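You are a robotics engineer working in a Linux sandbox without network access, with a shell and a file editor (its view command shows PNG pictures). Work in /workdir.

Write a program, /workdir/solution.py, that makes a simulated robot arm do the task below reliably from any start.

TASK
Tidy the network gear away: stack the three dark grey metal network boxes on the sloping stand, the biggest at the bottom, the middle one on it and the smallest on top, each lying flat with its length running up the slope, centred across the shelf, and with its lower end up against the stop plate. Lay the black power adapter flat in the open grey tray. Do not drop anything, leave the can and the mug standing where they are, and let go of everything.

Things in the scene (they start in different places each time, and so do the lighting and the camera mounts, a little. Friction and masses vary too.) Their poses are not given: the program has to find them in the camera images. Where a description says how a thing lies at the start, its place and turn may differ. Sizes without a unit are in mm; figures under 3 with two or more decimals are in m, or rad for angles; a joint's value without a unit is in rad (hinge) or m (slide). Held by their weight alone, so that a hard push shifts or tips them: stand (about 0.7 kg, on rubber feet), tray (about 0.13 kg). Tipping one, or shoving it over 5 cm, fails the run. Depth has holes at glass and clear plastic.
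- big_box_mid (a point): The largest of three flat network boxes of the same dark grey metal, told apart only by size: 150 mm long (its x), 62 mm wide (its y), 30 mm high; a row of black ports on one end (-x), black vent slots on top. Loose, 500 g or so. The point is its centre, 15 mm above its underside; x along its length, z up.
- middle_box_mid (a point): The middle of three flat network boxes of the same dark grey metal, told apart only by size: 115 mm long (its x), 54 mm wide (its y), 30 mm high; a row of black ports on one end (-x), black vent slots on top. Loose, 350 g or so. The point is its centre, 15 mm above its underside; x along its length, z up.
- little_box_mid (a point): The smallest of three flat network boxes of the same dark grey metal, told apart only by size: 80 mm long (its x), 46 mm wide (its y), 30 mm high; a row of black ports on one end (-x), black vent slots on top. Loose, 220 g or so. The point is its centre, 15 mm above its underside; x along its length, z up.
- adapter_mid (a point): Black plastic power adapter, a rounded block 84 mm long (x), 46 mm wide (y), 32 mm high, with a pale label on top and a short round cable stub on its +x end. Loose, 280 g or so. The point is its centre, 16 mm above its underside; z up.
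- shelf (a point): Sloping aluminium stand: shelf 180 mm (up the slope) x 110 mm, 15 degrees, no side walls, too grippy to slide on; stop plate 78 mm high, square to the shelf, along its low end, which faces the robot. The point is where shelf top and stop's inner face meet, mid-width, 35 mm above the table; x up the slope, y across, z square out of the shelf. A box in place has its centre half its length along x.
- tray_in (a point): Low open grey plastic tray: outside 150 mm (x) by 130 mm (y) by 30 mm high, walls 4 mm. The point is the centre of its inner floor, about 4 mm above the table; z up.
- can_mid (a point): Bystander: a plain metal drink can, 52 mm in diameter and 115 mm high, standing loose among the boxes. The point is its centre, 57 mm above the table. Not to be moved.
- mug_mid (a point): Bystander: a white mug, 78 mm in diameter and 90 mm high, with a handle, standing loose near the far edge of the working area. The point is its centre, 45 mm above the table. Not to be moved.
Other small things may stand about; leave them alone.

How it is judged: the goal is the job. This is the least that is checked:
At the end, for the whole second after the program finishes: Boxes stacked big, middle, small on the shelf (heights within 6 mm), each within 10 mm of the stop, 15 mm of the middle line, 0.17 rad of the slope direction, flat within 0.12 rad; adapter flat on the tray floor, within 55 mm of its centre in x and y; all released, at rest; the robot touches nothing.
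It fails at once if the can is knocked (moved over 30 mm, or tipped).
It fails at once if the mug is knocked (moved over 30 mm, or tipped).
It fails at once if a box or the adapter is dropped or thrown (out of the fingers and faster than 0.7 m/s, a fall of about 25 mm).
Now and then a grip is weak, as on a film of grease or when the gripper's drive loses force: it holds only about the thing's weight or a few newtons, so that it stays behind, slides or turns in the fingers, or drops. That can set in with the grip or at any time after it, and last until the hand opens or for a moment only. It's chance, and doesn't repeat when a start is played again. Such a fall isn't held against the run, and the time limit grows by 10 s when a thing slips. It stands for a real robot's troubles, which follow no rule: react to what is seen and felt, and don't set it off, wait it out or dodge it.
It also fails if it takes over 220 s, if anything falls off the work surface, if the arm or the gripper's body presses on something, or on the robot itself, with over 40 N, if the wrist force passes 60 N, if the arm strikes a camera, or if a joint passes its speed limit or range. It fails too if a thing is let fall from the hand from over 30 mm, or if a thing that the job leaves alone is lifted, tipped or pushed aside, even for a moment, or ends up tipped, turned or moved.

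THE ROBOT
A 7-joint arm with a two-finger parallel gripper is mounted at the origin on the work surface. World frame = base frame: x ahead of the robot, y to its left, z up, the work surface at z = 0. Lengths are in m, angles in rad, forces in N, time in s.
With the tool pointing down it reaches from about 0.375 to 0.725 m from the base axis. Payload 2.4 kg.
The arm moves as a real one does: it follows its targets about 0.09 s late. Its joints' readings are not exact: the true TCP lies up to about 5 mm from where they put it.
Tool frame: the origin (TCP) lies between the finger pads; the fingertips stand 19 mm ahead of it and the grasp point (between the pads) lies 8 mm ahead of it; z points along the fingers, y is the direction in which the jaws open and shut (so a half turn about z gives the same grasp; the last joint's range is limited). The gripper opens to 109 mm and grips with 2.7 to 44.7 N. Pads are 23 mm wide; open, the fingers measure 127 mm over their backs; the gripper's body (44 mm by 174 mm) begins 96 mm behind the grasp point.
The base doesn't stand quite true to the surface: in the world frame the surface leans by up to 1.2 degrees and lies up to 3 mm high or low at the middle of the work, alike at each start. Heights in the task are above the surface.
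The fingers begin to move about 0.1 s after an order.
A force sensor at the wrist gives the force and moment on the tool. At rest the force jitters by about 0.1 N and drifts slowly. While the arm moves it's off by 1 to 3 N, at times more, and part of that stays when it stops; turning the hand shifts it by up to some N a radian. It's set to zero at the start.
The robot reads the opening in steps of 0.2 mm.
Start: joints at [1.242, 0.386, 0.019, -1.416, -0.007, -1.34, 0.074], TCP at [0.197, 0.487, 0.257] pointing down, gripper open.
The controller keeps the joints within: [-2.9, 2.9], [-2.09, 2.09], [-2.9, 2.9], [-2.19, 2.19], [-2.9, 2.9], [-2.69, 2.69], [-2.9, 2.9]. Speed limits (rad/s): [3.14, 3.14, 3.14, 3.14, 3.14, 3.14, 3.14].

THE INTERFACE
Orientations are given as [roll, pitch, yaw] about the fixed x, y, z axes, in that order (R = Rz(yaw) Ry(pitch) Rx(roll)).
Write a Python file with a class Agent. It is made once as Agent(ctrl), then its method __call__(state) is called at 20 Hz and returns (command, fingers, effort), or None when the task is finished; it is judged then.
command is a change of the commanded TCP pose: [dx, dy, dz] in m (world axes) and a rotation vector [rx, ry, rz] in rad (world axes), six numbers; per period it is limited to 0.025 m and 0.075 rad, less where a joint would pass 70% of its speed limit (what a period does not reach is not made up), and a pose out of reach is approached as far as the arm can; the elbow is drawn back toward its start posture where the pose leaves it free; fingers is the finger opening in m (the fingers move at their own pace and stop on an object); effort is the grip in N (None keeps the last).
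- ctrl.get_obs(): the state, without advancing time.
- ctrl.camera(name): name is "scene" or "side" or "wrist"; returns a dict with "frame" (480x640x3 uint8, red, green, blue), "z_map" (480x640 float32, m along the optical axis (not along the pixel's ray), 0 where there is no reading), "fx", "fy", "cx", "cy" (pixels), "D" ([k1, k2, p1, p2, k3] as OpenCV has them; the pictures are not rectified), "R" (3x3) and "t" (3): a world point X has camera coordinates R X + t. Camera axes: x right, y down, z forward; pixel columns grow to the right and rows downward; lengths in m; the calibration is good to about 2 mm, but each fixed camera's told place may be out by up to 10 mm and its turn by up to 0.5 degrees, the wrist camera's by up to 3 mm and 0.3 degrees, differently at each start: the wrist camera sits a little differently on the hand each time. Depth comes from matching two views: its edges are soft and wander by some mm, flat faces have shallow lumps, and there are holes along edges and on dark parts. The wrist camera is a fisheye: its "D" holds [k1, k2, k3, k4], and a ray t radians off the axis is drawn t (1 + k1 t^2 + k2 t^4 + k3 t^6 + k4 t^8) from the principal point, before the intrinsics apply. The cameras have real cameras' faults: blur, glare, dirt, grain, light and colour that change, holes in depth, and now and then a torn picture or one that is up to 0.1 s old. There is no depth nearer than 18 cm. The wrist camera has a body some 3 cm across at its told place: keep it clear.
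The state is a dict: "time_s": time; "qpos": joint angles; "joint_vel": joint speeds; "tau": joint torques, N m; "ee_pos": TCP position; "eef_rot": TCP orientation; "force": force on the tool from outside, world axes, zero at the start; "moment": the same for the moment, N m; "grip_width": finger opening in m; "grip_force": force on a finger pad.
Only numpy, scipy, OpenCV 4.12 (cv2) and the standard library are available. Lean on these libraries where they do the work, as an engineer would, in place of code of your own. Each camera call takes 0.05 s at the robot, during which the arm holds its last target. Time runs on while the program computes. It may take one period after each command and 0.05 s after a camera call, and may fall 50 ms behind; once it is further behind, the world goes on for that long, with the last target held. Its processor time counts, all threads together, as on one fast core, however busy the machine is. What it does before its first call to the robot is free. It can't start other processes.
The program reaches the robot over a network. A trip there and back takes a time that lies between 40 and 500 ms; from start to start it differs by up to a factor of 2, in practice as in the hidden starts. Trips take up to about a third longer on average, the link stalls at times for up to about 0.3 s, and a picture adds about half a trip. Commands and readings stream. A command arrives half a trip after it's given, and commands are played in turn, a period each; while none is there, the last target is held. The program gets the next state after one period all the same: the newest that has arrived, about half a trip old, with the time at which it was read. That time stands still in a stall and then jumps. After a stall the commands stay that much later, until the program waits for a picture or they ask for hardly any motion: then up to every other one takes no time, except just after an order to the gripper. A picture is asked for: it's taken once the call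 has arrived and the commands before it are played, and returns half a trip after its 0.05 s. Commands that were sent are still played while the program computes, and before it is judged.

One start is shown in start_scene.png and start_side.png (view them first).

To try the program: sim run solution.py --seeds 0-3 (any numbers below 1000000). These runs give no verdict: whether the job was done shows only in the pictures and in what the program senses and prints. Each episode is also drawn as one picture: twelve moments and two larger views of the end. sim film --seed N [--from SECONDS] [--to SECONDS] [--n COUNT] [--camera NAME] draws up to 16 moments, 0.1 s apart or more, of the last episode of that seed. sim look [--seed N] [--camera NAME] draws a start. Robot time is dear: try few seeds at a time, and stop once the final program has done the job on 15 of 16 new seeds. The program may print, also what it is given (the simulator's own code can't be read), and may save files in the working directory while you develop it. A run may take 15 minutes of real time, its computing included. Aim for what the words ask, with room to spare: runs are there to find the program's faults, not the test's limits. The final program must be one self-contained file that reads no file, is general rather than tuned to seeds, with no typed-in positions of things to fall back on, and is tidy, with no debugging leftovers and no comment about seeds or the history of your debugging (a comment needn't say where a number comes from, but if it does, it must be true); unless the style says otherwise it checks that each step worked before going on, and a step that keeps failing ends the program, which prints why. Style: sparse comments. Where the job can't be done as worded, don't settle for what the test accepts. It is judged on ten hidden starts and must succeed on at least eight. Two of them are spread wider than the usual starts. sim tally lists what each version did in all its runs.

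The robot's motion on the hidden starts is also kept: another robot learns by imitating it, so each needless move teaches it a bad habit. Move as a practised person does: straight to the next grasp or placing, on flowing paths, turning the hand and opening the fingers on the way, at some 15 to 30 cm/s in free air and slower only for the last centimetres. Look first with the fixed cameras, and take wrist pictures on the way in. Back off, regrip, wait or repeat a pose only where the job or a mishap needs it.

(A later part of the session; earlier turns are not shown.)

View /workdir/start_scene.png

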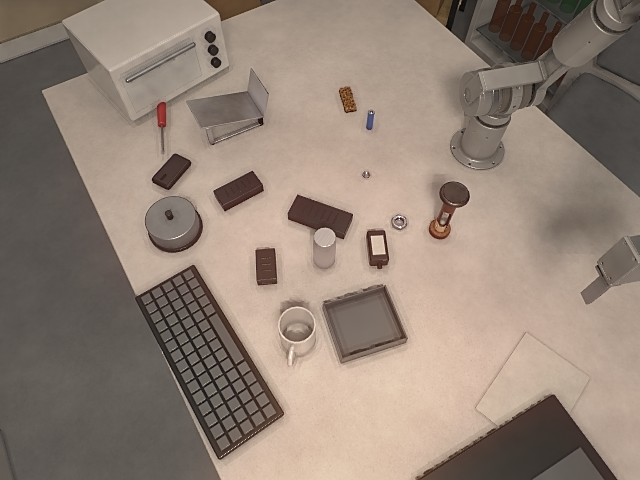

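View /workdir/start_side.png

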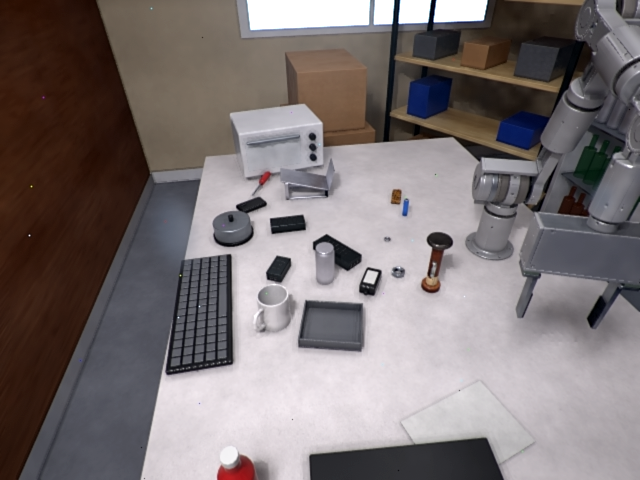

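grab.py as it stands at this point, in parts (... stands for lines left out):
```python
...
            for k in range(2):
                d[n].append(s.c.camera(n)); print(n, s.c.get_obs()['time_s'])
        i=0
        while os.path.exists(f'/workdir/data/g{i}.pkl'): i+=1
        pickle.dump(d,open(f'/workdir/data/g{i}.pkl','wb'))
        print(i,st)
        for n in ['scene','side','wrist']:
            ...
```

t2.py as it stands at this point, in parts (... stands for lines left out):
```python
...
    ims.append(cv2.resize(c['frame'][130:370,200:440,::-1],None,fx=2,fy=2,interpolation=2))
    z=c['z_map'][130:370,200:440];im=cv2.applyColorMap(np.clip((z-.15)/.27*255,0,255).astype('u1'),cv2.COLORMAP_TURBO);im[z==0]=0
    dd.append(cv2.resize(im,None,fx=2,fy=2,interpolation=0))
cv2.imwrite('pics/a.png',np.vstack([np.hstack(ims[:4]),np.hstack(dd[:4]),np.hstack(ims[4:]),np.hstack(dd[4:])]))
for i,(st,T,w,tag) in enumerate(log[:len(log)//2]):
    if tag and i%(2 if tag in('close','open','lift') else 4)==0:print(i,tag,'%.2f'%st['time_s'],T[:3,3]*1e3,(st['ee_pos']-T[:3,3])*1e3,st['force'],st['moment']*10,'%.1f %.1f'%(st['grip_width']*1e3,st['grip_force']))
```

```bash
cd /workdir; python3 - <<'E'
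s=open('p1.py').read()
def rep(a,b):
    global s
    assert s.count(a)==1,a
    s=s.replace(a,b)
rep('import cv2\n','import itertools\nfrom collections import Counter, deque\n\nimport cv2\n')
rep('''class Failure(Exception):
    pass
''','''PERIOD = 0.05
FAST, TURN_RATE = 0.27, 1.15
GRIP_FORCE, MAX_OPENING = 22.0, 0.109
GRASP_AHEAD, TIP_AHEAD, FINGER_THICKNESS, PAD_WIDTH = 0.008, 0.019, 0.009, 0.023
SHOULDER = np.array([0, 0, 0.226])
WRIST_TO_TCP = 0.32
SPAN = (0.398, 0.800)  # shoulder to wrist
MAX_TWIST = 2.55
LOOK_HEIGHT = 0.085
MAX_TRIES = 6


class Failure(Exception):
    """The job cannot go on."""


class Mishap(Exception):
    """A step went wrong and may be tried again."""
''')
rep('GRID_RADIUS = np.linalg.norm(GRID_XY, axis=-1)\n\n','GRID_RADIUS = np.linalg.norm(GRID_XY, axis=-1)\n')
rep('''def shelf_pose(x, y, yaw, table=0.0):
    return pose((x, y, table + SHELF_FOOT), pitch=-SLOPE, yaw=yaw)
''','''def tilt_of(T):
    return np.arccos(np.clip(abs(T[2, 2]), 0, 1))


def lattice(low, high, step):
    axes = [np.linspace(a, b, int(np.ceil((b - a) / step)) + 1) for a, b in zip(low, high)]
    return np.stack(np.meshgrid(*axes), axis=-1).reshape(-1, 3)


DOWN = pose(roll=np.pi)
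HALF_TURN = pose(yaw=np.pi)
SHELF_MIDDLE = pose((SHELF_LENGTH / 2, 0, 0))
SHELF_SIZE = np.array([SHELF_LENGTH, SHELF_WIDTH, 0])
STAND_POINTS = np.vstack([lattice((0, -SHELF_WIDTH / 2, 0), (SHELF_LENGTH, SHELF_WIDTH / 2, 0), 0.0025),
                          lattice((-0.005, -SHELF_WIDTH / 2, 0), (0, SHELF_WIDTH / 2, STOP_HEIGHT), 0.0025)])
TRAY_POINTS = lattice(-TRAY * [0.5, 0.5, 0], TRAY * [0.5, 0.5, 0], 0.0025)
TRAY_POINTS[box_distance(TRAY_POINTS[:, :2], TRAY[:2] / 2) > -0.004, 2] = TRAY[2] - TRAY_FLOOR
''')
a=s.index('class View');b=s.index('    @property')
s=s[:a]+'''class View:
    """One picture as a point cloud over the working area."""

    def __init__(self, shot, on_wrist):
        self.on_wrist = on_wrist
        depth = cv2.medianBlur(shot["z_map"], 3)
        rows, cols = np.nonzero((depth > 0) & (depth < (0.6 if on_wrist else 1.9)))
        if len(rows) < 2000:
            raise Mishap("a camera gave no depth")
        K = np.array([[shot["fx"], 0, shot["cx"]], [0, shot["fy"], shot["cy"]], [0, 0, 1]])
        pixels = np.stack([cols, rows], axis=-1).astype(float)[:, None]
        rays = (cv2.fisheye if on_wrist else cv2).undistortPoints(pixels, K, np.asarray(shot["D"], float))[:, 0]
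        points = (np.c_[rays, np.ones(len(rays))] * depth[rows, cols, None] - shot["t"]) @ shot["R"]
        keep = ((points[:, :2] > GRID_XY[0, 0]) & (points[:, :2] < GRID_XY[-1, -1])).all(axis=1)
        rows, cols = rows[keep], cols[keep]
        self.points = points[keep]
        self.shade = cv2.cvtColor(shot["frame"], cv2.COLOR_RGB2GRAY)[rows, cols].astype(float)
        step = cv2.dilate(depth, None) - cv2.erode(np.where(depth > 0, depth, np.float32(9)), None)
        self.solid = step[rows, cols] < 0.03  # not smeared across a depth edge
        self.eye = -np.asarray(shot["t"]) @ shot["R"]
        self.table = 0.0

'''+s[s.index('    def transform'):]
rep('self.camera = T @ self.camera','self.eye = to_world(T, self.eye)')
rep('raise Failure("a camera does not see the table")','raise Mishap("a camera did not see the table")')
a=s.index('    def level(');b=s.index('def fit_plane')
s=s[:a]+'''    def level(self):
        """Turn the view until its table is level, and note the table's height."""
        centre, normal = self.table_plane()
        pivot = self.eye * [1, 1, 0] if self.on_wrist else self.eye
        T = levelling(normal)
        T[:3, 3] = pivot - T[:3, :3] @ pivot
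        self.transform(T)
        self.table = to_world(T, centre)[2]


'''+s[b:]
s=s[:s.index('def match_shape')]
s+='''def grown(heights, margin):
    n = 2 * round(margin / CELL) + 1
    return cv2.dilate(heights, cv2.getStructuringElement(cv2.MORPH_ELLIPSE, (n, n)))


def map_offset(heights, other):
    """The shift that lays the other height map on the first."""
    n = 8
    a, b = (np.clip(np.nan_to_num(h), 0, 0.04).astype(np.float32) for h in (heights, other))
    scores = cv2.matchTemplate(a, b[n:-n, n:-n], cv2.TM_CCOEFF)
    return np.r_[CELL * (np.array(np.unravel_index(scores.argmax(), scores.shape)) - n), 0]


def match_shape(layers, anchors, yaws, count=1):
    """Best (score, x, y, yaw) of a shape given as pairs of a vote map and a region test."""
    pad = 50
    width = GRID_SHAPE[1] + 2 * pad
    cells = np.argwhere(anchors & (GRID_RADIUS > 0.25) & (GRID_RADIUS < 0.85))[::2]
    if not len(cells):
        return [(0.0, 0.0, 0.0, 0.0)]
    spots = lattice((-0.135, -0.135, 0), (0.135, 0.135, 0), 0.003)[:, :2]
    scores = np.zeros((len(yaws), len(cells)))
    for vote, region in layers:
        vote, inside = np.pad(vote, pad).ravel(), spots[region(spots)]
        probes = np.random.default_rng(0).permutation(inside)[:160]
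        for score, yaw in zip(scores, yaws):
            offsets = np.rint(probes @ pose(yaw=yaw)[:2, :2].T / CELL).astype(int) @ [width, 1]
            score += vote[((cells + pad) @ [width, 1])[:, None] + offsets].mean(axis=1) * len(inside) * 0.003 ** 2
    best, found = scores.max(axis=0), []
    for _ in range(count):
        k = best.argmax()
        found.append((best[k], *GRID_XY[tuple(cells[k])], yaws[scores[:, k].argmax()]))
        best[np.linalg.norm(cells - cells[k], axis=1) * CELL < 0.05] = -1
    return found


def find_stand(heights):
    half = np.array([SHELF_LENGTH * np.cos(SLOPE), SHELF_WIDTH]) / 2
    middle = SHELF_FOOT + half[0] * np.tan(SLOPE)
    layers = [(votes(heights, 0.04, 0.13, -1, 0),
               lambda p: np.abs(box_distance(p + [0.012, 0], half + [0.012, 0]) - 0.012) < 0.006),
              (votes(heights, 0.045, 0.125), lambda p: box_distance(p + [half[0] + 0.014, 0], [0.008, half[1]]) < 0)]
    for x in half[0] * np.array([-0.75, -0.25, 0.25, 0.75]):
        z = middle + x * np.tan(SLOPE)
        layers.append((votes(heights, z - 0.010, z + 0.012),
                       lambda p, x=x: box_distance(p - [x, 0], half * [0.25, 1]) < 0))
    anchors = grown(votes(heights, 0.045, 0.09, 1, 0), 0.03) > 0
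    score, x, y, yaw = match_shape(layers, anchors & ~(np.abs(heights - middle) > 0.01),
                                   np.radians(np.arange(-90, 91, 6)))[0]
    return score / (4 * half.prod()), pose((x, y, middle), pitch=-SLOPE, yaw=yaw) @ np.linalg.inv(SHELF_MIDDLE)


def find_tray(heights):
    half = TRAY[:2] / 2 - 0.002
    layers = [(votes(heights, 0.012, 0.040), lambda p: np.abs(box_distance(p, half)) < 0.004),
              (votes(heights, 0.014, 1.0, -0.5, 0),
               lambda p: (box_distance(p, half) < 0.018) & (np.abs(box_distance(p, half)) > 0.010))]
    room = CELL * ndimage.distance_transform_edt(~(heights > 0.018))
    score, x, y, yaw = match_shape(layers, (room > 0.035) & (room < 0.07), np.radians(np.arange(0, 180, 4)))[0]
    return score / (4 * half.sum() * 0.008), pose((x, y, TRAY_FLOOR), yaw=yaw)


def fit_tray(view, T):
    half = TRAY[:2] / 2 - 0.002
    local = to_local(T, view.points)
    rim = local[(np.abs(local[:, 2] - 0.021) < 0.009) & (np.abs(box_distance(local[:, :2], half)) < 0.012)]
    if len(rim) < 60:
        return T
    x, y, yaw = least_squares(
        lambda p: np.r_[box_distance(to_local(pose((*p[:2], 0), yaw=p[2]), rim)[:, :2], half), 0.1 * p],
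        np.zeros(3), loss="soft_l1", f_scale=0.002).x
    return T @ pose((x, y, 0), yaw=yaw)


def find_blocks(heights, size, count):
    half = size[:2] / 2
    layers = [(votes(heights, 0.022, 0.041), lambda p: box_distance(p, half) < 0),
              (votes(heights, 0.018, 0.041, -1.5, 0), lambda p: np.abs(box_distance(p, half) - 0.010) < 0.006)]
    found = match_shape(layers, grown(layers[0][0], CELL) > 0, np.radians(np.arange(0, 180, 7.5)), count)
    return [(score / (size[0] * size[1]), pose((x, y, size[2] / 2), yaw=yaw)) for score, x, y, yaw in found]


def label_contrast(view, T, size):
    """Brightness of the middle of a block's top over that of its dark parts."""
    local = to_local(T, view.points)
    top = (np.abs(local) < size / 2 + 0.006).all(axis=1) & (local[:, 2] > 0)
    middle = (np.abs(local[top, :2]) < [0.018, 0.010]).all(axis=1)
    if middle.sum() < 5:
        return 1.5
    return np.median(view.shade[top][middle]) / (np.percentile(view.shade[top], 20) + 5)


def find_items(view, heights):
    """Poses of the boxes and the adapter as they lie on the table."""
    poses = []
    for name, size in SIZE.items():
        score, T = find_blocks(heights, size, 1)[0]
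        if score < 0.45:
            raise Mishap(f"the {name} was not found")
        fitted, quality = fit_top(view, T, size)
        poses.append(fitted if quality > 0.7 else T)
        taken = box_distance((GRID_XY - T[:2, 3]) @ T[:2, :2], size[:2] / 2) < 0.008
        heights = np.where(taken, 0, heights)
    poses[2:] = sorted(poses[2:], key=lambda T: label_contrast(view, T, SIZE["adapter"]))
    return dict(zip(SIZE, poses))


def fit_top(view, T, size, tilting=False):
    """Refine a cuboid's pose from the depth on and around its top face.

    Also returns the share of the readings that agree with the result.
    """
    half, lift = size[:2] / 2, pose((0, 0, size[2] / 2))
    face = T @ lift
    rays, towards = view.points - view.eye, face[:3, 3] - view.eye
    reach = np.linalg.norm(rays, axis=1)
    cone = np.arctan((np.hypot(*half) + 0.05) / np.linalg.norm(towards))
    chosen = rays @ towards > np.cos(cone) * reach * np.linalg.norm(towards)
    rays, reach = rays[chosen] / reach[chosen, None], reach[chosen]

    def cast(face, subset=slice(None)):
        """For each ray: how far outside the face it passes, and how far above it it ends."""
        eye, direction = to_local(face, view.eye), rays[subset] @ face[:3, :3]
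        distance = eye[2] / np.maximum(-direction[:, 2], 1e-3)
        return (box_distance(eye[:2] + distance[:, None] * direction[:, :2], half),
                eye[2] + reach[subset] * direction[:, 2])

    def nudged(p):
        N = moved(face, p[:3])
        N[:3, :3] = cv2.Rodrigues(p[3:] if tilting else np.array([0, 0, p[3]]))[0] @ face[:3, :3]
        return N

    def residuals(p):
        edge, gap = cast(nudged(p), np.r_[rim, inner])
        wrong_side = np.logaddexp(0, np.where(on[rim], 1, -1) * edge[:len(rim)] / 0.001)
        return np.r_[wrong_side, gap[len(rim):] / 0.002, p[:3] * 100, p[3:] * 5]

    for band in (0.020, 0.010, 0.008):
        edge, gap = cast(face)
        on = np.abs(gap) < max(0.006, band / 2)
        inner = np.flatnonzero(on & (edge < -0.004))
        rim = np.flatnonzero((np.abs(edge) < band) & (on | (gap < -0.012)))
        if len(inner) < 30 or len(rim) < 30:
            return T, 0.0
        inner, rim = inner[::len(inner) // 250 + 1], rim[::len(rim) // 1200 + 1]
        face = nudged(least_squares(residuals, np.zeros(6 if tilting else 4), loss="soft_l1",
                                    x_scale=[0.01] * 3 + [0.1] * (3 if tilting else 1), ftol=1e-3, max_nfev=12).x)
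    edge, gap = cast(face)
    on = np.abs(gap) < 0.006
    hits = np.sum(on & (edge < 0))
    misses = np.sum((gap < -0.006) & (edge < -0.003)) + 2 * np.sum(on & (edge > 0.004) & (edge < 0.014))
    return face @ np.linalg.inv(lift), hits / (hits + misses + 10)


def fit_shelf(view, shelf):
    middle, quality = fit_top(view, shelf @ SHELF_MIDDLE, SHELF_SIZE)
    return middle @ np.linalg.inv(SHELF_MIDDLE), quality


def find_stray(view, points, size):
    """Best (quality, pose, size) of a cuboid lying any way up among the given points."""
    blobs, count = ndimage.label(grown(np.isfinite(height_map(points)).astype(np.uint8), CELL))
    owner = blobs[cells_of(points)]
    rng = np.random.default_rng(0)
    best = (0.0, None, None)
    for label in np.argsort(-np.bincount(owner, minlength=count + 1))[:3]:
        blob = points[owner == label]
        if len(blob) < 80:
            continue
        blob = blob[::len(blob) // 1500 + 1]
        a, b, c = blob[rng.integers(len(blob), size=(3, 150))]
        normals = np.cross(b - a, c - a)
        normals /= np.linalg.norm(normals, axis=1, keepdims=True) + 1e-12
        inliers = (np.abs(blob @ normals.T - np.sum(a * normals, axis=1)) < 0.003) & (np.abs(normals[:, 2]) > 0.7)
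        top = blob[inliers[:, inliers.sum(axis=0).argmax()]]
        if len(top) < 50:
            continue
        centre, normal = fit_plane(top)
        plane = moved(levelling(normal).T, centre)
        (x, y), sides, angle = cv2.minAreaRect(to_local(plane, top)[:, :2].astype(np.float32))
        face = plane @ pose((x, y, 0), yaw=np.radians(angle + 90 * (sides[1] > sides[0])))
        for order in ([0, 1, 2], [0, 2, 1], [1, 2, 0]):
            shape = size[order]
            if 0.55 < sides[0] * sides[1] / (shape[0] * shape[1]) < 1.6:
                T, quality = fit_top(view, face @ pose((0, 0, -shape[2] / 2)), shape, tilting=True)
                best = max(best, (quality, T, shape), key=lambda found: found[0])
    return best


# ---------------------------------------------------------------- planning

def hand_parts(opening):
    """The hand as prisms reaching back along the tool: centre x, y, half sides, leading z."""
    finger = (opening + FINGER_THICKNESS) / 2
    return np.array([[0, finger, PAD_WIDTH / 2, FINGER_THICKNESS / 2, TIP_AHEAD],
                     [0, -finger, PAD_WIDTH / 2, FINGER_THICKNESS / 2, TIP_AHEAD],
                     [0, 0, 0.018, finger + 0.03, -0.078],
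                     [0, 0, 0.022, 0.087, -0.088],
                     [0.07, -0.02, 0.02, 0.02, -0.138],
                     [0, 0, 0.045, 0.045, -0.17]])


def hand_gaps(tool, opening, points):
    """Distance of each point (rows) from each part of the hand (columns)."""
    local, parts = to_local(tool, points)[:, None], hand_parts(opening)
    across = np.maximum(np.abs(local[..., :2] - parts[:, :2]) - parts[:, 2:4], 0)
    return np.sqrt((across ** 2).sum(axis=-1) + np.maximum(local[..., 2] - parts[:, 4], 0) ** 2)


def columns_near(heights, T):
    chosen = (heights > heights.min() + 0.008) & (np.linalg.norm(GRID_XY - T[:2, 3], axis=-1) < 0.2)
    tops = np.c_[GRID_XY[chosen], heights[chosen]]
    tall = tops[:, 2] > T[2, 3] + 0.04
    close = np.linalg.norm(tops[:, :2] - T[:2, 3], axis=1) < 0.085
    return np.vstack([tops[tall | close], tops[tall] - [0, 0, 0.02], tops[tall & close] - [0, 0, 0.04]])


def wrist_of(tool):
    return tool[:3, 3] - WRIST_TO_TCP * tool[:3, 2] - SHOULDER


def coordinates(tool):
    """Position, lean and heading of the tool; the heading is unwrapped as the last joint needs it."""
    upright = (tool @ DOWN)[:3, :3]
    axis = np.array([-upright[1, 2], upright[0, 2], 0])
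    lean = axis / np.sinc(np.arccos(min(upright[2, 2], 1)) / np.pi)
    bearing = np.arctan2(tool[1, 3], tool[0, 3])
    heading = bearing + wrap(yaw_of(cv2.Rodrigues(-lean)[0] @ upright) - bearing)
    return np.r_[tool[:3, 3], lean[:2], heading]


def tool_poses(path):
    poses = np.tile(np.eye(4), (len(path), 1, 1))
    turn = Rotation.from_rotvec(path[:, 3:] * [1, 1, 0]) * Rotation.from_rotvec(path[:, 3:] * [0, 0, 1])
    poses[:, :3, :3], poses[:, :3, 3] = turn.as_matrix(), path[:, :3]
    return poses @ DOWN


def reachable(tool):
    wrist = wrist_of(tool)
    twist = coordinates(tool)[5] - np.arctan2(wrist[1], wrist[0])
    return SPAN[0] < np.linalg.norm(wrist) < SPAN[1] and abs(twist) < MAX_TWIST and tilt_of(tool) < 0.9


def raised(tool, height):
    """The tool drawn upward within the plane of its pads."""
    up = np.array([0, 0, 1]) - tool[2, 1] * tool[:3, 1]
    return moved(tool, height * up / np.linalg.norm(up))


def plan_grasp(item, size, goals, heights, tool):
    """Choose a grip that is clear both where the item lies and where it goes.

    Returns the item's pose (either end forward), the tool's pose in it, the opening and the goal.
    """
    def turn(A, B):
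        return abs(coordinates(A)[5] - coordinates(B)[5])

    ends = [(0.25 * (turn(tool, T @ DOWN) + turn(T @ DOWN, goal @ DOWN)), T, goal)
            for T in (item, item @ HALF_TURN) for goal in goals]
    shifts = [s for s in (0, 0.008, -0.008, 0.016, -0.016, 0.026, -0.026) if abs(s) < size[0] / 4]
    options = [(cost + 70 * abs(shift) + 2 * abs(pitch) + 150 * rise + cramped, T, goal, shift, pitch, rise, slack)
               for (cost, T, goal), shift, pitch, rise, (slack, cramped) in itertools.product(
                   ends, shifts, np.radians([0, 10, -10, 20, -20, 30, -30]), (0, 0.003, 0.006),
                   ((0.012, 0), (0.009, 0.15), (0.007, 0.6), (0.005, 2.5)))]
    options.sort(key=lambda option: option[0])
    around_item, around_goal = columns_near(heights, item), columns_near(heights, goals[0])
    wanted = np.array([0.007, 0.007, 0.012, 0.012, 0.015, 0.015])
    best_cost, best = np.inf, None
    for cost, T, goal, shift, pitch, rise, slack in options:
        if cost >= best_cost:
            break
        z = size[2] / 2 - 0.0115 + max(rise, 0.005 * abs(pitch))
        grip = pose((shift, 0, z), pitch=pitch) @ pose((0, 0, GRASP_AHEAD)) @ DOWN
        opening = min(size[1] + 2 * slack, MAX_OPENING)
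        for hand, points in ((T @ grip, around_item), (goal @ grip, around_goal)):
            gaps = hand_gaps(hand, opening, points).min(axis=0, initial=1)
            cost += 12 * np.max(np.maximum(1 - gaps / wanted, 0)) ** 2
            if cost >= best_cost or gaps.min() < 0.002 or not reachable(hand):
                break
            if to_world(hand, underside(opening))[:, 2].min() < heights.min() + 0.002:
                break
        else:
            best_cost, best = cost, (T, grip, opening, goal)
    return best


def underside(opening):
    return np.vstack([lattice((x - a, y - b, z), (x + a, y + b, z), 0.02) for x, y, a, b, z in hand_parts(opening)])


def headroom(poses, outline, heights):
    """For each tool pose, the least height of the outline over the height map."""
    points = (outline @ poses[:, :3, :3].transpose(0, 2, 1) + poses[:, None, :3, 3]).reshape(-1, 3)
    return (points[:, 2] - heights[cells_of(points)]).reshape(len(poses), -1).min(axis=1)


def plan_transit(start, end, outline, ceiling, shunned):
    """A short arch that keeps the outline over the ceiling map and, if cheap, off the shunned cells."""
    a, b = coordinates(start), coordinates(end)
    s = np.linspace(0, 1, 31)
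    distance = np.linalg.norm(b[:2] - a[:2])
    best_cost, best = np.inf, None
    for bow in (0, 0.1, -0.1, 0.2, -0.2, 0.3, -0.3):
        path = a + np.outer(s, b - a)
        path[:, :3] += np.outer(np.sin(np.pi * s), [bow * (a[1] - b[1]), bow * (b[0] - a[0]), 0.04 * distance])
        wrist = np.array([wrist_of(T) for T in tool_poses(path)])
        radius = np.linalg.norm(wrist[:, :2], axis=1)
        least = np.sqrt(np.maximum((SPAN[0] + 0.03 * np.sin(np.pi * s)) ** 2 - wrist[:, 2] ** 2, 0))
        path[:, :2] += wrist[:, :2] * np.maximum(least / radius - 1, 0)[:, None]
        z = path[:, 2] - np.minimum(headroom(tool_poses(path), outline, ceiling), 0)
        path[:, 2] = z[0] + np.r_[0, np.cumsum(isotonic_regression(np.diff(z), increasing=False).x)]
        poses = tool_poses(path)
        path = np.vstack([a, path, b])
        cost = np.linalg.norm(np.diff(path[:, :3], axis=0), axis=1).sum()
        cost += 50 * max(max(np.linalg.norm(wrist_of(T)) for T in poses) - SPAN[1] + 0.01, 0)
        if shunned is not None:
            cost += distance * shunned[cells_of(path)].mean()
        if cost < best_cost:
            best_cost, best = cost, path
    return [(point, FAST) for point in best[1:]]


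def leg(tool, speed):
    return [(coordinates(tool), speed)]


# ------------------------------------------------------------------- robot

class Arm:
    """Motions are generators that yield one command a period."""

    def __init__(self):
        self.frame = np.eye(4)
        self.state = None
        self.target = None
        self.fingers = MAX_OPENING
        self.held_width = None
        self.forces = deque(maxlen=24)

    def update(self, state):
        if self.state is None or state["time_s"] > self.state["time_s"]:
            self.forces.append(self.frame[:3, :3] @ state["force"])
        self.state = state

    @property
    def tool(self):
        return self.frame @ pose(self.state["ee_pos"], *self.state["eef_rot"])

    def force(self, count=3):
        return np.median(list(self.forces)[-count:], axis=0)

    def step(self, target):
        shift = target[:3, 3] - self.target[:3, 3]
        turn = Rotation.from_matrix(target[:3, :3] @ self.target[:3, :3].T).as_rotvec()
        self.target = target
        return np.r_[shift @ self.frame[:3, :3], turn @ self.frame[:3, :3]], self.fingers, GRIP_FORCE

    def hold(self, periods):
        for _ in range(periods):
            yield self.step(self.target)

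    def lost_grip(self):
        return self.held_width is not None and self.state["grip_width"] < self.held_width - 0.008

    def move(self, legs, bump=15.0):
        """Follow the legs with rounded corners. Returns False if a bump cut the move short."""
        points = np.array([coordinates(self.target)] + [point for point, _ in legs])
        steps = np.diff(points, axis=0)
        durations = np.maximum(np.linalg.norm(steps[:, :3], axis=1) / [speed for _, speed in legs],
                               np.linalg.norm(steps[:, 3:], axis=1) / TURN_RATE)
        times = np.r_[0, np.cumsum(durations + 1e-6)]
        window = np.hanning(11)[1:-1]
        ticks = PERIOD * np.arange(2 - len(window), np.ceil(times[-1] / PERIOD) + len(window))
        path = np.array([np.convolve(np.interp(ticks, times, column), window / window.sum(), "valid")
                         for column in points.T]).T
        for k, target in enumerate(tool_poses(path)):
            yield self.step(target)
            if self.lost_grip():
                ahead = k + np.cumsum([0.85, 0.65, 0.45, 0.25, 0.1])
                for braking in tool_poses(np.array([np.interp(ahead, range(len(path)), c) for c in path.T]).T):
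                    yield self.step(braking)
                raise Mishap("it slipped out of the fingers")
            push = self.force() - self.force(self.forces.maxlen)
            if bump and (push[2] > bump or np.linalg.norm(push[:2]) > 15):
                return False
        return True

    def ease_off(self, offset=(0, 0, 0)):
        """Take back the travel that was ordered before a contact was felt."""
        back = self.tool[:3, 3] + offset - self.target[:3, 3]
        count = int(np.linalg.norm(back) / 0.015) + 2
        for _ in range(count):
            yield self.step(moved(self.target, back / count))

    def travel(self, legs):
        if not (yield from self.move(legs)):
            yield from self.ease_off((0, 0, 0.01))
            raise Mishap("the hand bumped into something")

    def touch(self, direction, free_force, threshold, expected, limit):
        """Creep on until a force pushes back; slowly, since it is felt late."""
        gone = 0.0
        while gone < limit:
            if self.lost_grip():
                raise Mishap("it slipped out of the fingers")
            if (free_force - self.force()) @ direction > threshold:
                return True
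            stride = PERIOD * (0.012 if gone < expected else 0.004)
            gone += stride
            yield self.step(moved(self.target, stride * direction))
        return False

    def grasp(self, width):
        self.fingers = 0.0
        for _ in range(36):
            yield self.step(self.target)
            if self.state["grip_force"] > 0.6 * GRIP_FORCE and abs(self.state["grip_width"] - width) < 0.004:
                self.held_width = width
                return
            if self.state["grip_width"] < width - 0.008:
                break
        raise Mishap("the fingers got no firm grip")

    def release(self, opening):
        travel = opening - self.state["grip_width"]
        self.fingers, self.held_width = opening, None
        yield from self.hold(4 + int(min(max(travel, 0), 0.03) / 0.008))


class Agent:
    def __init__(self, ctrl):
        self.ctrl = ctrl
        self.arm = Arm()
        self.items, self.homes = {}, {}
        self.sizes = dict(SIZE)  # along the axes of each item's pose, z up
        self.handled = set()
        self.shelf = self.tray = self.clutter = None
        self.shelf_seen = False
        self.offsets = {}  # from each fixed camera's levelled view to the arm's frame
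        self.table = 0.0
        self.last_view = (None, None)
        self.script = self.run()

    def __call__(self, state):
        self.arm.update(state)
        try:
            return next(self.script, None)
        except (Failure, Mishap) as reason:
            print(f"Stopped: {reason}.")
            return None

    # -- looking

    def picture(self, camera):
        shot = self.ctrl.camera(camera)
        self.arm.update(self.ctrl.get_obs())
        return View(shot, camera == "wrist")

    def survey(self):
        scene, side = self.picture("scene"), self.picture("side")
        normal = scene.table_plane()[1] + side.table_plane()[1]
        self.arm.frame = levelling(normal / np.linalg.norm(normal))
        self.arm.target = self.arm.tool
        for view in (scene, side):
            view.transform(self.arm.frame)
            view.level()
            view.transform(pose((0, 0, -view.table)))
        heights = height_map(scene.points)
        self.offsets = {"scene": np.zeros(3), "side": map_offset(heights, height_map(side.points))}
        filled = np.where(np.isnan(heights), height_map(side.points[side.solid] + self.offsets["side"]), heights)

        score, shelf = find_stand(filled)
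        if score < 0.4:
            raise Mishap("the stand was not found")
        fitted, quality = fit_shelf(scene, shelf)
        self.shelf = fitted if quality > 0.7 else shelf
        score, tray = find_tray(heights)
        if score < 0.35:
            raise Mishap("the tray was not found")
        self.tray = fit_tray(scene, tray)
        self.items = find_items(scene, filled)
        self.homes = dict(self.items)

        points = scene.points[scene.solid & (scene.points[:, 2] > 0.009)]
        hand = self.arm.tool[:3, 3]
        along = np.clip(points[:, :2] @ hand[:2] / (hand[:2] @ hand[:2]), 0, 1)
        known = (np.linalg.norm(points[:, :2] - np.outer(along, hand[:2]), axis=1) < 0.16) & (points[:, 2] > hand[2] - 0.05)
        known |= box_distance(to_local(self.shelf, points) - [0.088, 0, 0.02], [0.093, 0.055, 0.06]) < 0.008
        known |= box_distance(to_local(self.tray, points), TRAY * [0.5, 0.5, 1]) < 0.008
        for name, T in self.items.items():
            known |= box_distance(to_local(T, points), SIZE[name] / 2 + [0.008 * (name == "adapter"), 0, 0]) < 0.011
        points = points[~known]
        self.clutter = points[cKDTree(points).query(points, k=[6], distance_upper_bound=0.01)[0][:, 0] < 0.007]

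    def look(self):
        """A wrist view from where the hand is; a new one only if it has moved."""
        if self.last_view[0] is not self.arm.target:
            yield from self.arm.hold(3)
            view = self.picture("wrist")
            view.transform(self.arm.frame)
            view.level()
            self.arm.target = self.arm.tool
            self.last_view = (self.arm.target, view)
        return self.last_view[1]

    def fixed_view(self, camera):
        view = self.picture(camera)
        view.transform(self.arm.frame)
        view.level()
        view.transform(pose(self.offsets[camera] - [0, 0, view.table]))
        return view

    def register(self, shift):
        """Shift what only the fixed cameras have seen to agree with the wrist camera."""
        self.table += shift[2]
        self.clutter = self.clutter + shift
        self.offsets = {camera: offset + shift for camera, offset in self.offsets.items()}
        self.homes = {name: moved(T, shift) for name, T in self.homes.items()}
        for name in self.items.keys() - self.handled:
            self.items[name] = moved(self.items[name], shift)
        if "adapter" not in self.handled:
            self.tray = moved(self.tray, shift)
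        if not self.shelf_seen:
            self.shelf = moved(self.shelf, shift)

    def see_item(self, view, name):
        """Update an item's pose if the view shows it about where it was expected."""
        T, quality = fit_top(view, self.items[name], self.sizes[name], tilting=name in self.handled)
        if quality < 0.85:
            return False
        shift = np.r_[T[:2, 3] - self.items[name][:2, 3], view.table - self.table]
        if name not in self.handled and (not self.handled or np.linalg.norm(shift) < 0.008):
            self.register(shift)
        self.items[name] = T
        return True

    def see_shelf(self, view):
        shelf, quality = fit_shelf(view, self.shelf)
        if quality < 0.85:
            score, found = find_stand(height_map(self.fixed_view("scene").points) - self.table)
            if score < 0.3:
                return
            shelf, quality = fit_shelf(view, moved(found, (0, 0, self.table)))
        if quality >= 0.85:
            self.shelf, self.shelf_seen = shelf, True

    def search(self, name):
        """Find an item that is not where it was expected."""
        for attempt in range(3):
            for camera in ("wrist", "scene", "side"):
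                view = (yield from self.look()) if camera == "wrist" else self.fixed_view(camera)
                points = view.points[view.solid & (view.points[:, 2] < 0.2)]
                points = points[points[:, 2] > grown(self.heights(name), CELL)[cells_of(points)] + 0.012]
                points = points[hand_gaps(self.arm.tool, self.arm.fingers, points).min(axis=1) > 0.02]
                quality, T, size = find_stray(view, points, SIZE[name])
                if quality > 0.85 - 0.08 * attempt:
                    self.items[name], self.sizes[name] = T, size
                    self.handled.add(name)
                    return
            if attempt < 2:
                x, y = self.items[name][:2, 3]
                bearing = np.arctan2(y, x) - 0.5 * attempt
                vantage = pose(yaw=bearing) @ pose((0.45, 0, 0.27)) @ DOWN
                yield from self.arm.travel(self.transit(self.arm.target, vantage))
        raise Failure(f"the {name} is nowhere to be seen")

    # -- the state of the job

    def heights(self, without=None):
        parts = [self.clutter, to_world(self.shelf, STAND_POINTS), to_world(self.tray, TRAY_POINTS)]
        for name in self.items.keys() - {without}:
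            half = self.sizes[name] / 2
            parts.append(to_world(self.items[name], lattice(half * [-1, -1, 1], half, 0.0025)))
        return np.fmax(height_map(np.vstack(parts)), self.table)

    def goals(self, name):
        length, _, height = SIZE[name]
        if name in BOXES:
            return [self.shelf @ pose((length / 2, 0, height * (BOXES.index(name) + 0.5)))]
        goal = self.tray @ pose((0, 0, height / 2))
        return [goal, goal @ HALF_TURN]

    def in_place(self, name):
        error = np.linalg.inv(self.goals(name)[0]) @ self.items[name]
        if (self.sizes[name] != SIZE[name]).any() or tilt_of(error) > 0.08:
            return False
        if name not in BOXES:
            return (np.abs(error[:3, 3]) < [0.04, 0.04, 0.006]).all()
        gap = 0.007 if self.lying_on(self.items[name], name) else 0.004
        return (np.abs(error[:3, 3]) < [gap, 0.010, 0.005]).all() and abs(wrap(yaw_of(error), np.pi)) < 0.1

    def lying_on(self, T, name, above=0.015):
        """The other items over the footprint that this one has at T, lowest first."""
        others = []
        for other in self.items.keys() - {name}:
            half = self.sizes[other] * [0.5, 0.5, 0]
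            local = to_local(T, to_world(self.items[other], lattice(-half, half, 0.01)))
            if ((box_distance(local[:, :2], self.sizes[name][:2] / 2) < 0) & (local[:, 2] > above)).any():
                others.append(other)
        return sorted(others, key=lambda other: to_local(T, self.items[other][:3, 3])[2])

    def next_move(self):
        """The item to move next and whether it only has to get out of the way."""
        todo = [name for name in ("adapter",) if not self.in_place(name)]
        todo += [name for name in BOXES if not self.in_place(name)][:1]
        for name in todo:
            blockers = self.lying_on(self.items[name], name) or self.lying_on(self.goals(name)[0], name, -0.015)
            if blockers:
                return blockers[-1], True
            if self.choose_grasp(name, False):
                return name, False
        if todo:
            raise Failure(f"there is no room or reach to grasp the {todo[0]}")
        return None, False

    # -- moving

    def choose_grasp(self, name, aside):
        goals = [self.homes[name], self.homes[name] @ HALF_TURN] if aside else self.goals(name)
        return plan_grasp(self.items[name], self.sizes[name], goals, self.heights(name), self.arm.target)

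    def clearance(self, load=None, grip=None):
        """The underside of the hand and its load, and the heights that it has to stay over."""
        ceiling = grown(self.heights(load), 0.02 if self.handled else 0.035) + 0.022
        if load is None:
            return underside(max(self.arm.fingers, self.arm.state["grip_width"])), ceiling
        half = self.sizes[load] / 2
        return np.vstack([underside(2 * half[1]), to_local(grip, lattice(-half, half * [1, 1, -1], 0.02))]), ceiling

    def clear_of_things(self, tool, load=None, grip=None):
        return raised(tool, max(-headroom(tool[None], *self.clearance(load, grip))[0], 0))

    def transit(self, start, end, load=None, grip=None):
        shunned = grown((height_map(self.clutter) > 0.04).astype(np.uint8), 0.06) if load else None
        return plan_transit(start, end, *self.clearance(load, grip), shunned)

    def pick(self, name, aside):
        """Grasp an item. Returns the tool's pose in it, the opening to let go with, and its goal."""
        arm = self.arm
        for seen in (False, True):
            plan = self.choose_grasp(name, aside)
            if plan is None:
                raise Mishap("there is no room to grasp it")
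            item, grip, opening, goal = plan
            arm.fingers = opening
            if not seen:
                hover = self.clear_of_things(raised(item @ grip, LOOK_HEIGHT))
                if (np.abs(coordinates(hover) - coordinates(arm.target)) > [0.02, 0.02, 0.04, 0.2, 0.2, 0.3]).any():
                    yield from arm.travel(self.transit(arm.target, hover))
                if not self.see_item((yield from self.look()), name):
                    raise Mishap("it was not where it had been seen")
        self.handled.add(name)
        grasp = item @ grip
        height = arm.target[2, 3] - grasp[2, 3]
        yield from arm.travel(leg(raised(grasp, 0.8 * height), 0.15) + leg(raised(grasp, 0.03), 0.2) + leg(grasp, 0.09))
        yield from arm.grasp(self.sizes[name][1])
        grip[[0, 2], 3] = to_local(item, arm.tool[:3, 3])[[0, 2]]
        return grip, opening, goal

    def place(self, name, grip, opening, goal, stacking):
        arm = self.arm

        def over(x, y, z):
            return goal @ pose((x * stacking, y, z)) @ grip

        start = raised(arm.target, 0.035)
        legs = leg(start, 0.15)
        if stacking and not self.shelf_seen:
            # The load hides the shelf from above, so look from beside it on the way in.
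            side = np.sign(to_local(goal, start[:3, 3])[1])
            beside = self.clear_of_things(over(0.026, 0.115 * side, 0.05), name, grip)
            yield from arm.travel(legs + self.transit(start, beside, name, grip))
            self.see_shelf((yield from self.look()))
            start, legs, goal = arm.target, [], self.goals(name)[0]
        legs += self.transit(start, over(0.026, 0, 0.04), name, grip)
        legs += leg(over(0.008, 0, 0.014), 0.09) + leg(over(0.003, 0, 0.003), 0.022)
        if (yield from arm.move(legs, bump=7.0)):
            free_force = arm.force(8)
        else:
            free_force = arm.force(arm.forces.maxlen)
            yield from arm.ease_off(0.003 * goal[:3, 2])
            yield from arm.hold(12)
        if stacking:
            gap = to_local(goal @ grip, arm.target[:3, 3]) @ grip[0, :3]
            yield from arm.touch(-goal[:3, 0], free_force, 1.4, gap, gap + 0.010)
        landed = yield from arm.touch(-goal[:3, 2], free_force, 3.0, 0.003, 0.05)
        if not landed:
            raise Failure(f"nothing bears the {name} where it should lie")
        pressed = (arm.tool[:3, 3] - arm.target[:3, 3]) @ goal[:3, 2]
        yield arm.step(moved(arm.target, 0.6 * np.clip(pressed, 0, 0.02) * goal[:3, 2]))
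        self.items[name] = arm.tool @ np.linalg.inv(grip)
        yield from arm.release(opening)

    def withdraw(self, name):
        """Draw the open hand up from an item and see how things lie."""
        arm = self.arm
        rise = self.items[name][2, 3] + LOOK_HEIGHT + 0.012 - arm.target[2, 3]
        if rise > 0.02:
            yield from arm.move(leg(raised(arm.target, 0.3 * rise), 0.15) + leg(raised(arm.target, rise), FAST), bump=None)
        view = yield from self.look()
        if np.linalg.norm(to_local(self.shelf @ SHELF_MIDDLE, arm.target[:3, 3])[:2]) < 0.15:
            self.see_shelf(view)
            for other in self.handled - {name}:
                if np.linalg.norm(self.items[other][:2, 3] - arm.target[:2, 3]) < 0.15:
                    self.see_item(view, other)
        if np.linalg.norm(self.tray[:2, 3] - arm.target[:2, 3]) < 0.1:
            self.tray = moved(self.tray, (0, 0, view.table + TRAY_FLOOR - self.tray[2, 3]))
            self.tray = fit_tray(view, self.tray)
        if not self.see_item(view, name):
            yield from self.search(name)

    def run(self):
        for attempt in range(MAX_TRIES):
            try:
                self.survey()
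                break
            except Mishap:
                if attempt == MAX_TRIES - 1:
                    raise
        tries = Counter()
        while True:
            name, aside = self.next_move()
            if name is None:
                print("Done: the boxes are stacked and the adapter is in the tray.")
                return
            tries[name] += 1
            if tries[name] > MAX_TRIES:
                raise Failure(f"the {name} is still not in place after {MAX_TRIES} tries")
            try:
                grip, opening, goal = yield from self.pick(name, aside)
                yield from self.place(name, grip, opening, goal, name in BOXES and not aside)
            except Mishap as mishap:
                print(f"Trouble with the {name}: {mishap}.")
                if self.arm.fingers == 0:
                    yield from self.arm.release(self.sizes[name][1] + 0.018)
            yield from self.withdraw(name)
'''
rep('from scipy.optimize import least_squares\n','from scipy.optimize import isotonic_regression, least_squares\nfrom scipy.spatial import cKDTree\n')
open('solution.py','w').write(s)
E
cat > hook.py <<'E'

# ---- dev instrumentation
import pickle,os
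np.set_printoptions(precision=1,suppress=True,linewidth=200)
def sh(T):return np.r_[T[:3,3]*1e3,Rotation.from_matrix(T[:3,:3]).as_euler('xyz',degrees=True)].round(1)
_A=Agent
class Ctl:
    def __init__(s,c):s.c=c;s.shots=[]
    def get_obs(s):return s.c.get_obs()
    def camera(s,n):
        r=s.c.camera(n);s.shots.append((n,r,s.c.get_obs()));return r
_touch=Arm.touch
def touch(s,d,f,*a):
    p=s.target[:3,3].copy();t=s.state['time_s'];r=yield from _touch(s,d,f,*a)
    print('   touch',r,'went %.1f in %.1fs'%((s.target[:3,3]-p)@d*1e3,s.state['time_s']-t),end='');return r
Arm.touch=touch
class Agent(_A):
    def __init__(s,c):
        super().__init__(Ctl(c));s.log=[];s.tag=''
    def __call__(s,st):
        r=super().__call__(st);r=s.tamper(r);s.log.append((st,s.arm.target,r,s.tag))
        if r is None:
            i=0
            while os.path.exists(f'/workdir/data/r{i}.pkl'):i+=1
            pickle.dump((s.log,s.ctrl.shots),open(f'/workdir/data/r{i}.pkl','wb'));print('saved',i)
        return r
    def tamper(s,r):return r
    def pick(s,n,a):
        s.tag='pick '+n;r=yield from super().pick(n,a);s.tag='place '+n
        print('%.1f'%s.arm.state['time_s'],n,'aside'*a,'grip',sh(r[0]@DOWN)[[0,2,4]],'slack %.0f'%((r[1]-s.sizes[n][1])*500),end='');return r
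    def withdraw(s,n):
        s.tag='withdraw';yield from super().withdraw(n)
        print('  -> err',sh(np.linalg.inv(s.goals(n)[0])@s.items[n]),s.in_place(n))
    def search(s,n):
        print('SEARCH',n,'%.1f'%s.arm.state['time_s']);yield from super().search(n);print('  found',sh(s.items[n]),s.sizes[n]*1e3,s.ctrl.shots[-1][0])
E
cat > t5.py <<'E'
from solution import *
import pickle,time,sys
np.set_printoptions(precision=1,suppress=True,linewidth=200)
def sh(T):return np.r_[T[:3,3]*1e3,Rotation.from_matrix(T[:3,:3]).as_euler('xyz',degrees=True)].round(1)
class C:
    def __init__(s,d):s.d=d
    def camera(s,n):return s.d[n][0]
    def get_obs(s):return s.d['st']
ims=[]
for i in range(12):
    a=Agent(C(pickle.load(open(f'data/g{i}.pkl','rb'))));t=time.process_time();a.survey();print(i,'survey %.2f'%(time.process_time()-t),a.offsets['side']*1e3)
    for n in SIZE:
        t=time.process_time();p=a.choose_grasp(n,False);print('   ',n,p and (sh(p[1]@DOWN)[[0,2,4]],round((p[2]-SIZE[n][1])*500)),'%.2f'%(time.process_time()-t))
    H=a.heights();ims.append(cv2.resize(cv2.applyColorMap(np.clip((H+.01)/.16*255,0,255).astype('u1'),cv2.COLORMAP_TURBO),None,fx=2,fy=2,interpolation=0))
cv2.imwrite('pics/a.png',np.vstack([np.hstack(ims[k:k+3]) for k in range(0,12,3)]))
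E
OMP_NUM_THREADS=1 python3 t5.py
```

View /workdir/pics/a.png

```text
0 survey 0.65 [-8. -8.  0.]
    big box (array([ 0. , 11.5,  0. ]), 12) 0.01
    middle box (array([ 0. , 11.5,  0. ]), 12) 0.00
    little box (array([ 0. , 11.5,  0. ]), 12) 0.00
    adapter (array([ 0. , 12.5,  0. ]), 12) 0.01
1 survey 0.62 [  0. -12.   0.]
    big box (array([ 0. , 11.5,  0. ]), 12) 0.01
    middle box (array([ 0. , 11.5,  0. ]), 12) 0.01
    little box (array([ 0. , 11.5,  0. ]), 12) 0.01
    adapter (array([ 1.4, 13.3, 10. ]), 12) 0.01
2 survey 0.61 [ 0. -4.  0.]
    big box (array([ 0. , 11.5,  0. ]), 12) 0.01
    middle box (array([ 0. , 11.5,  0. ]), 12) 0.00
    little box (array([ 4., 13., 30.]), 12) 0.01
    adapter (array([ 0. , 12.5,  0. ]), 12) 0.01
3 survey 0.65 [-12.  -4.   0.]
    big box (array([ -1.4,  12.3, -10. ]), 12) 0.01
    middle box (array([ 0. , 11.5,  0. ]), 12) 0.01
    little box (array([ 0. , 11.5,  0. ]), 12) 0.01
    adapter (array([ -1.4,  13.3, -10. ]), 12) 0.01
4 survey 0.61 [-4.  8.  0.]
    big box (array([ 0. , 11.5,  0. ]), 12) 0.01
    middle box (array([ 0. , 11.5,  0. ]), 12) 0.01
    little box (array([ -1.4,  12.3, -10. ]), 12) 0.01
    adapter (array([ 0. , 12.5,  0. ]), 12) 0.01
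5 survey 0.65 [4. 4. 0.]
    big box (array([ 0. , 11.5,  0. ]), 12) 0.01
    middle box (array([ 0. , 11.5,  0. ]), 12) 0.00
    little box (array([ 0. , 11.5,  0. ]), 12) 0.00
    adapter (array([ 0. , 12.5,  0. ]), 9) 0.01
6 survey 0.67 [12. -8.  0.]
    big box (array([ 0. , 11.5,  0. ]), 12) 0.01
    middle box (array([-10.7,  12.8, -20. ]), 12) 0.01
    little box (array([ 0. , 11.5,  0. ]), 12) 0.00
    adapter (array([ 0. , 12.5,  0. ]), 12) 0.01
7 survey 0.68 [8. 4. 0.]
    big box (array([ 0. , 11.5,  0. ]), 12) 0.01
    middle box (array([ 0. , 11.5,  0. ]), 12) 0.00
    little box (array([ 0. , 11.5,  0. ]), 12) 0.00
    adapter (array([ 0. , 12.5,  0. ]), 12) 0.01
8 survey 0.66 [-8. -4.  0.]
    big box (array([ 0. , 11.5,  0. ]), 12) 0.01
    middle box (array([-17.4,  12.3, -10. ]), 12) 0.02
    little box (array([-8. , 11.5,  0. ]), 12) 0.01
    adapter (array([ 0. , 12.5,  0. ]), 12) 0.01
9 survey 0.65 [-12.   4.   0.]
    big box (array([ 0. , 11.5,  0. ]), 12) 0.01
    middle box (array([ 0. , 11.5,  0. ]), 12) 0.01
    little box (array([ 0. , 11.5,  0. ]), 12) 0.00
    adapter (array([ 0. , 12.5,  0. ]), 12) 0.01
10 survey 0.69 [-4.  0.  0.]
    big box (array([ 0. , 11.5,  0. ]), 12) 0.01
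    middle box (array([ 0. , 11.5,  0. ]), 12) 0.01
    little box (array([ 0. , 11.5,  0. ]), 12) 0.01
    adapter (array([ 0. , 12.5,  0. ]), 12) 0.01
11 survey 0.63 [-12.  -4.   0.]
    big box (array([ 4., 13., 30.]), 12) 0.05
    middle box (array([ 0. , 11.5,  0. ]), 12) 0.01
    little box (array([ 0. , 11.5,  0. ]), 12) 0.00
    adapter (array([ 0. , 12.5,  0. ]), 12) 0.01
```

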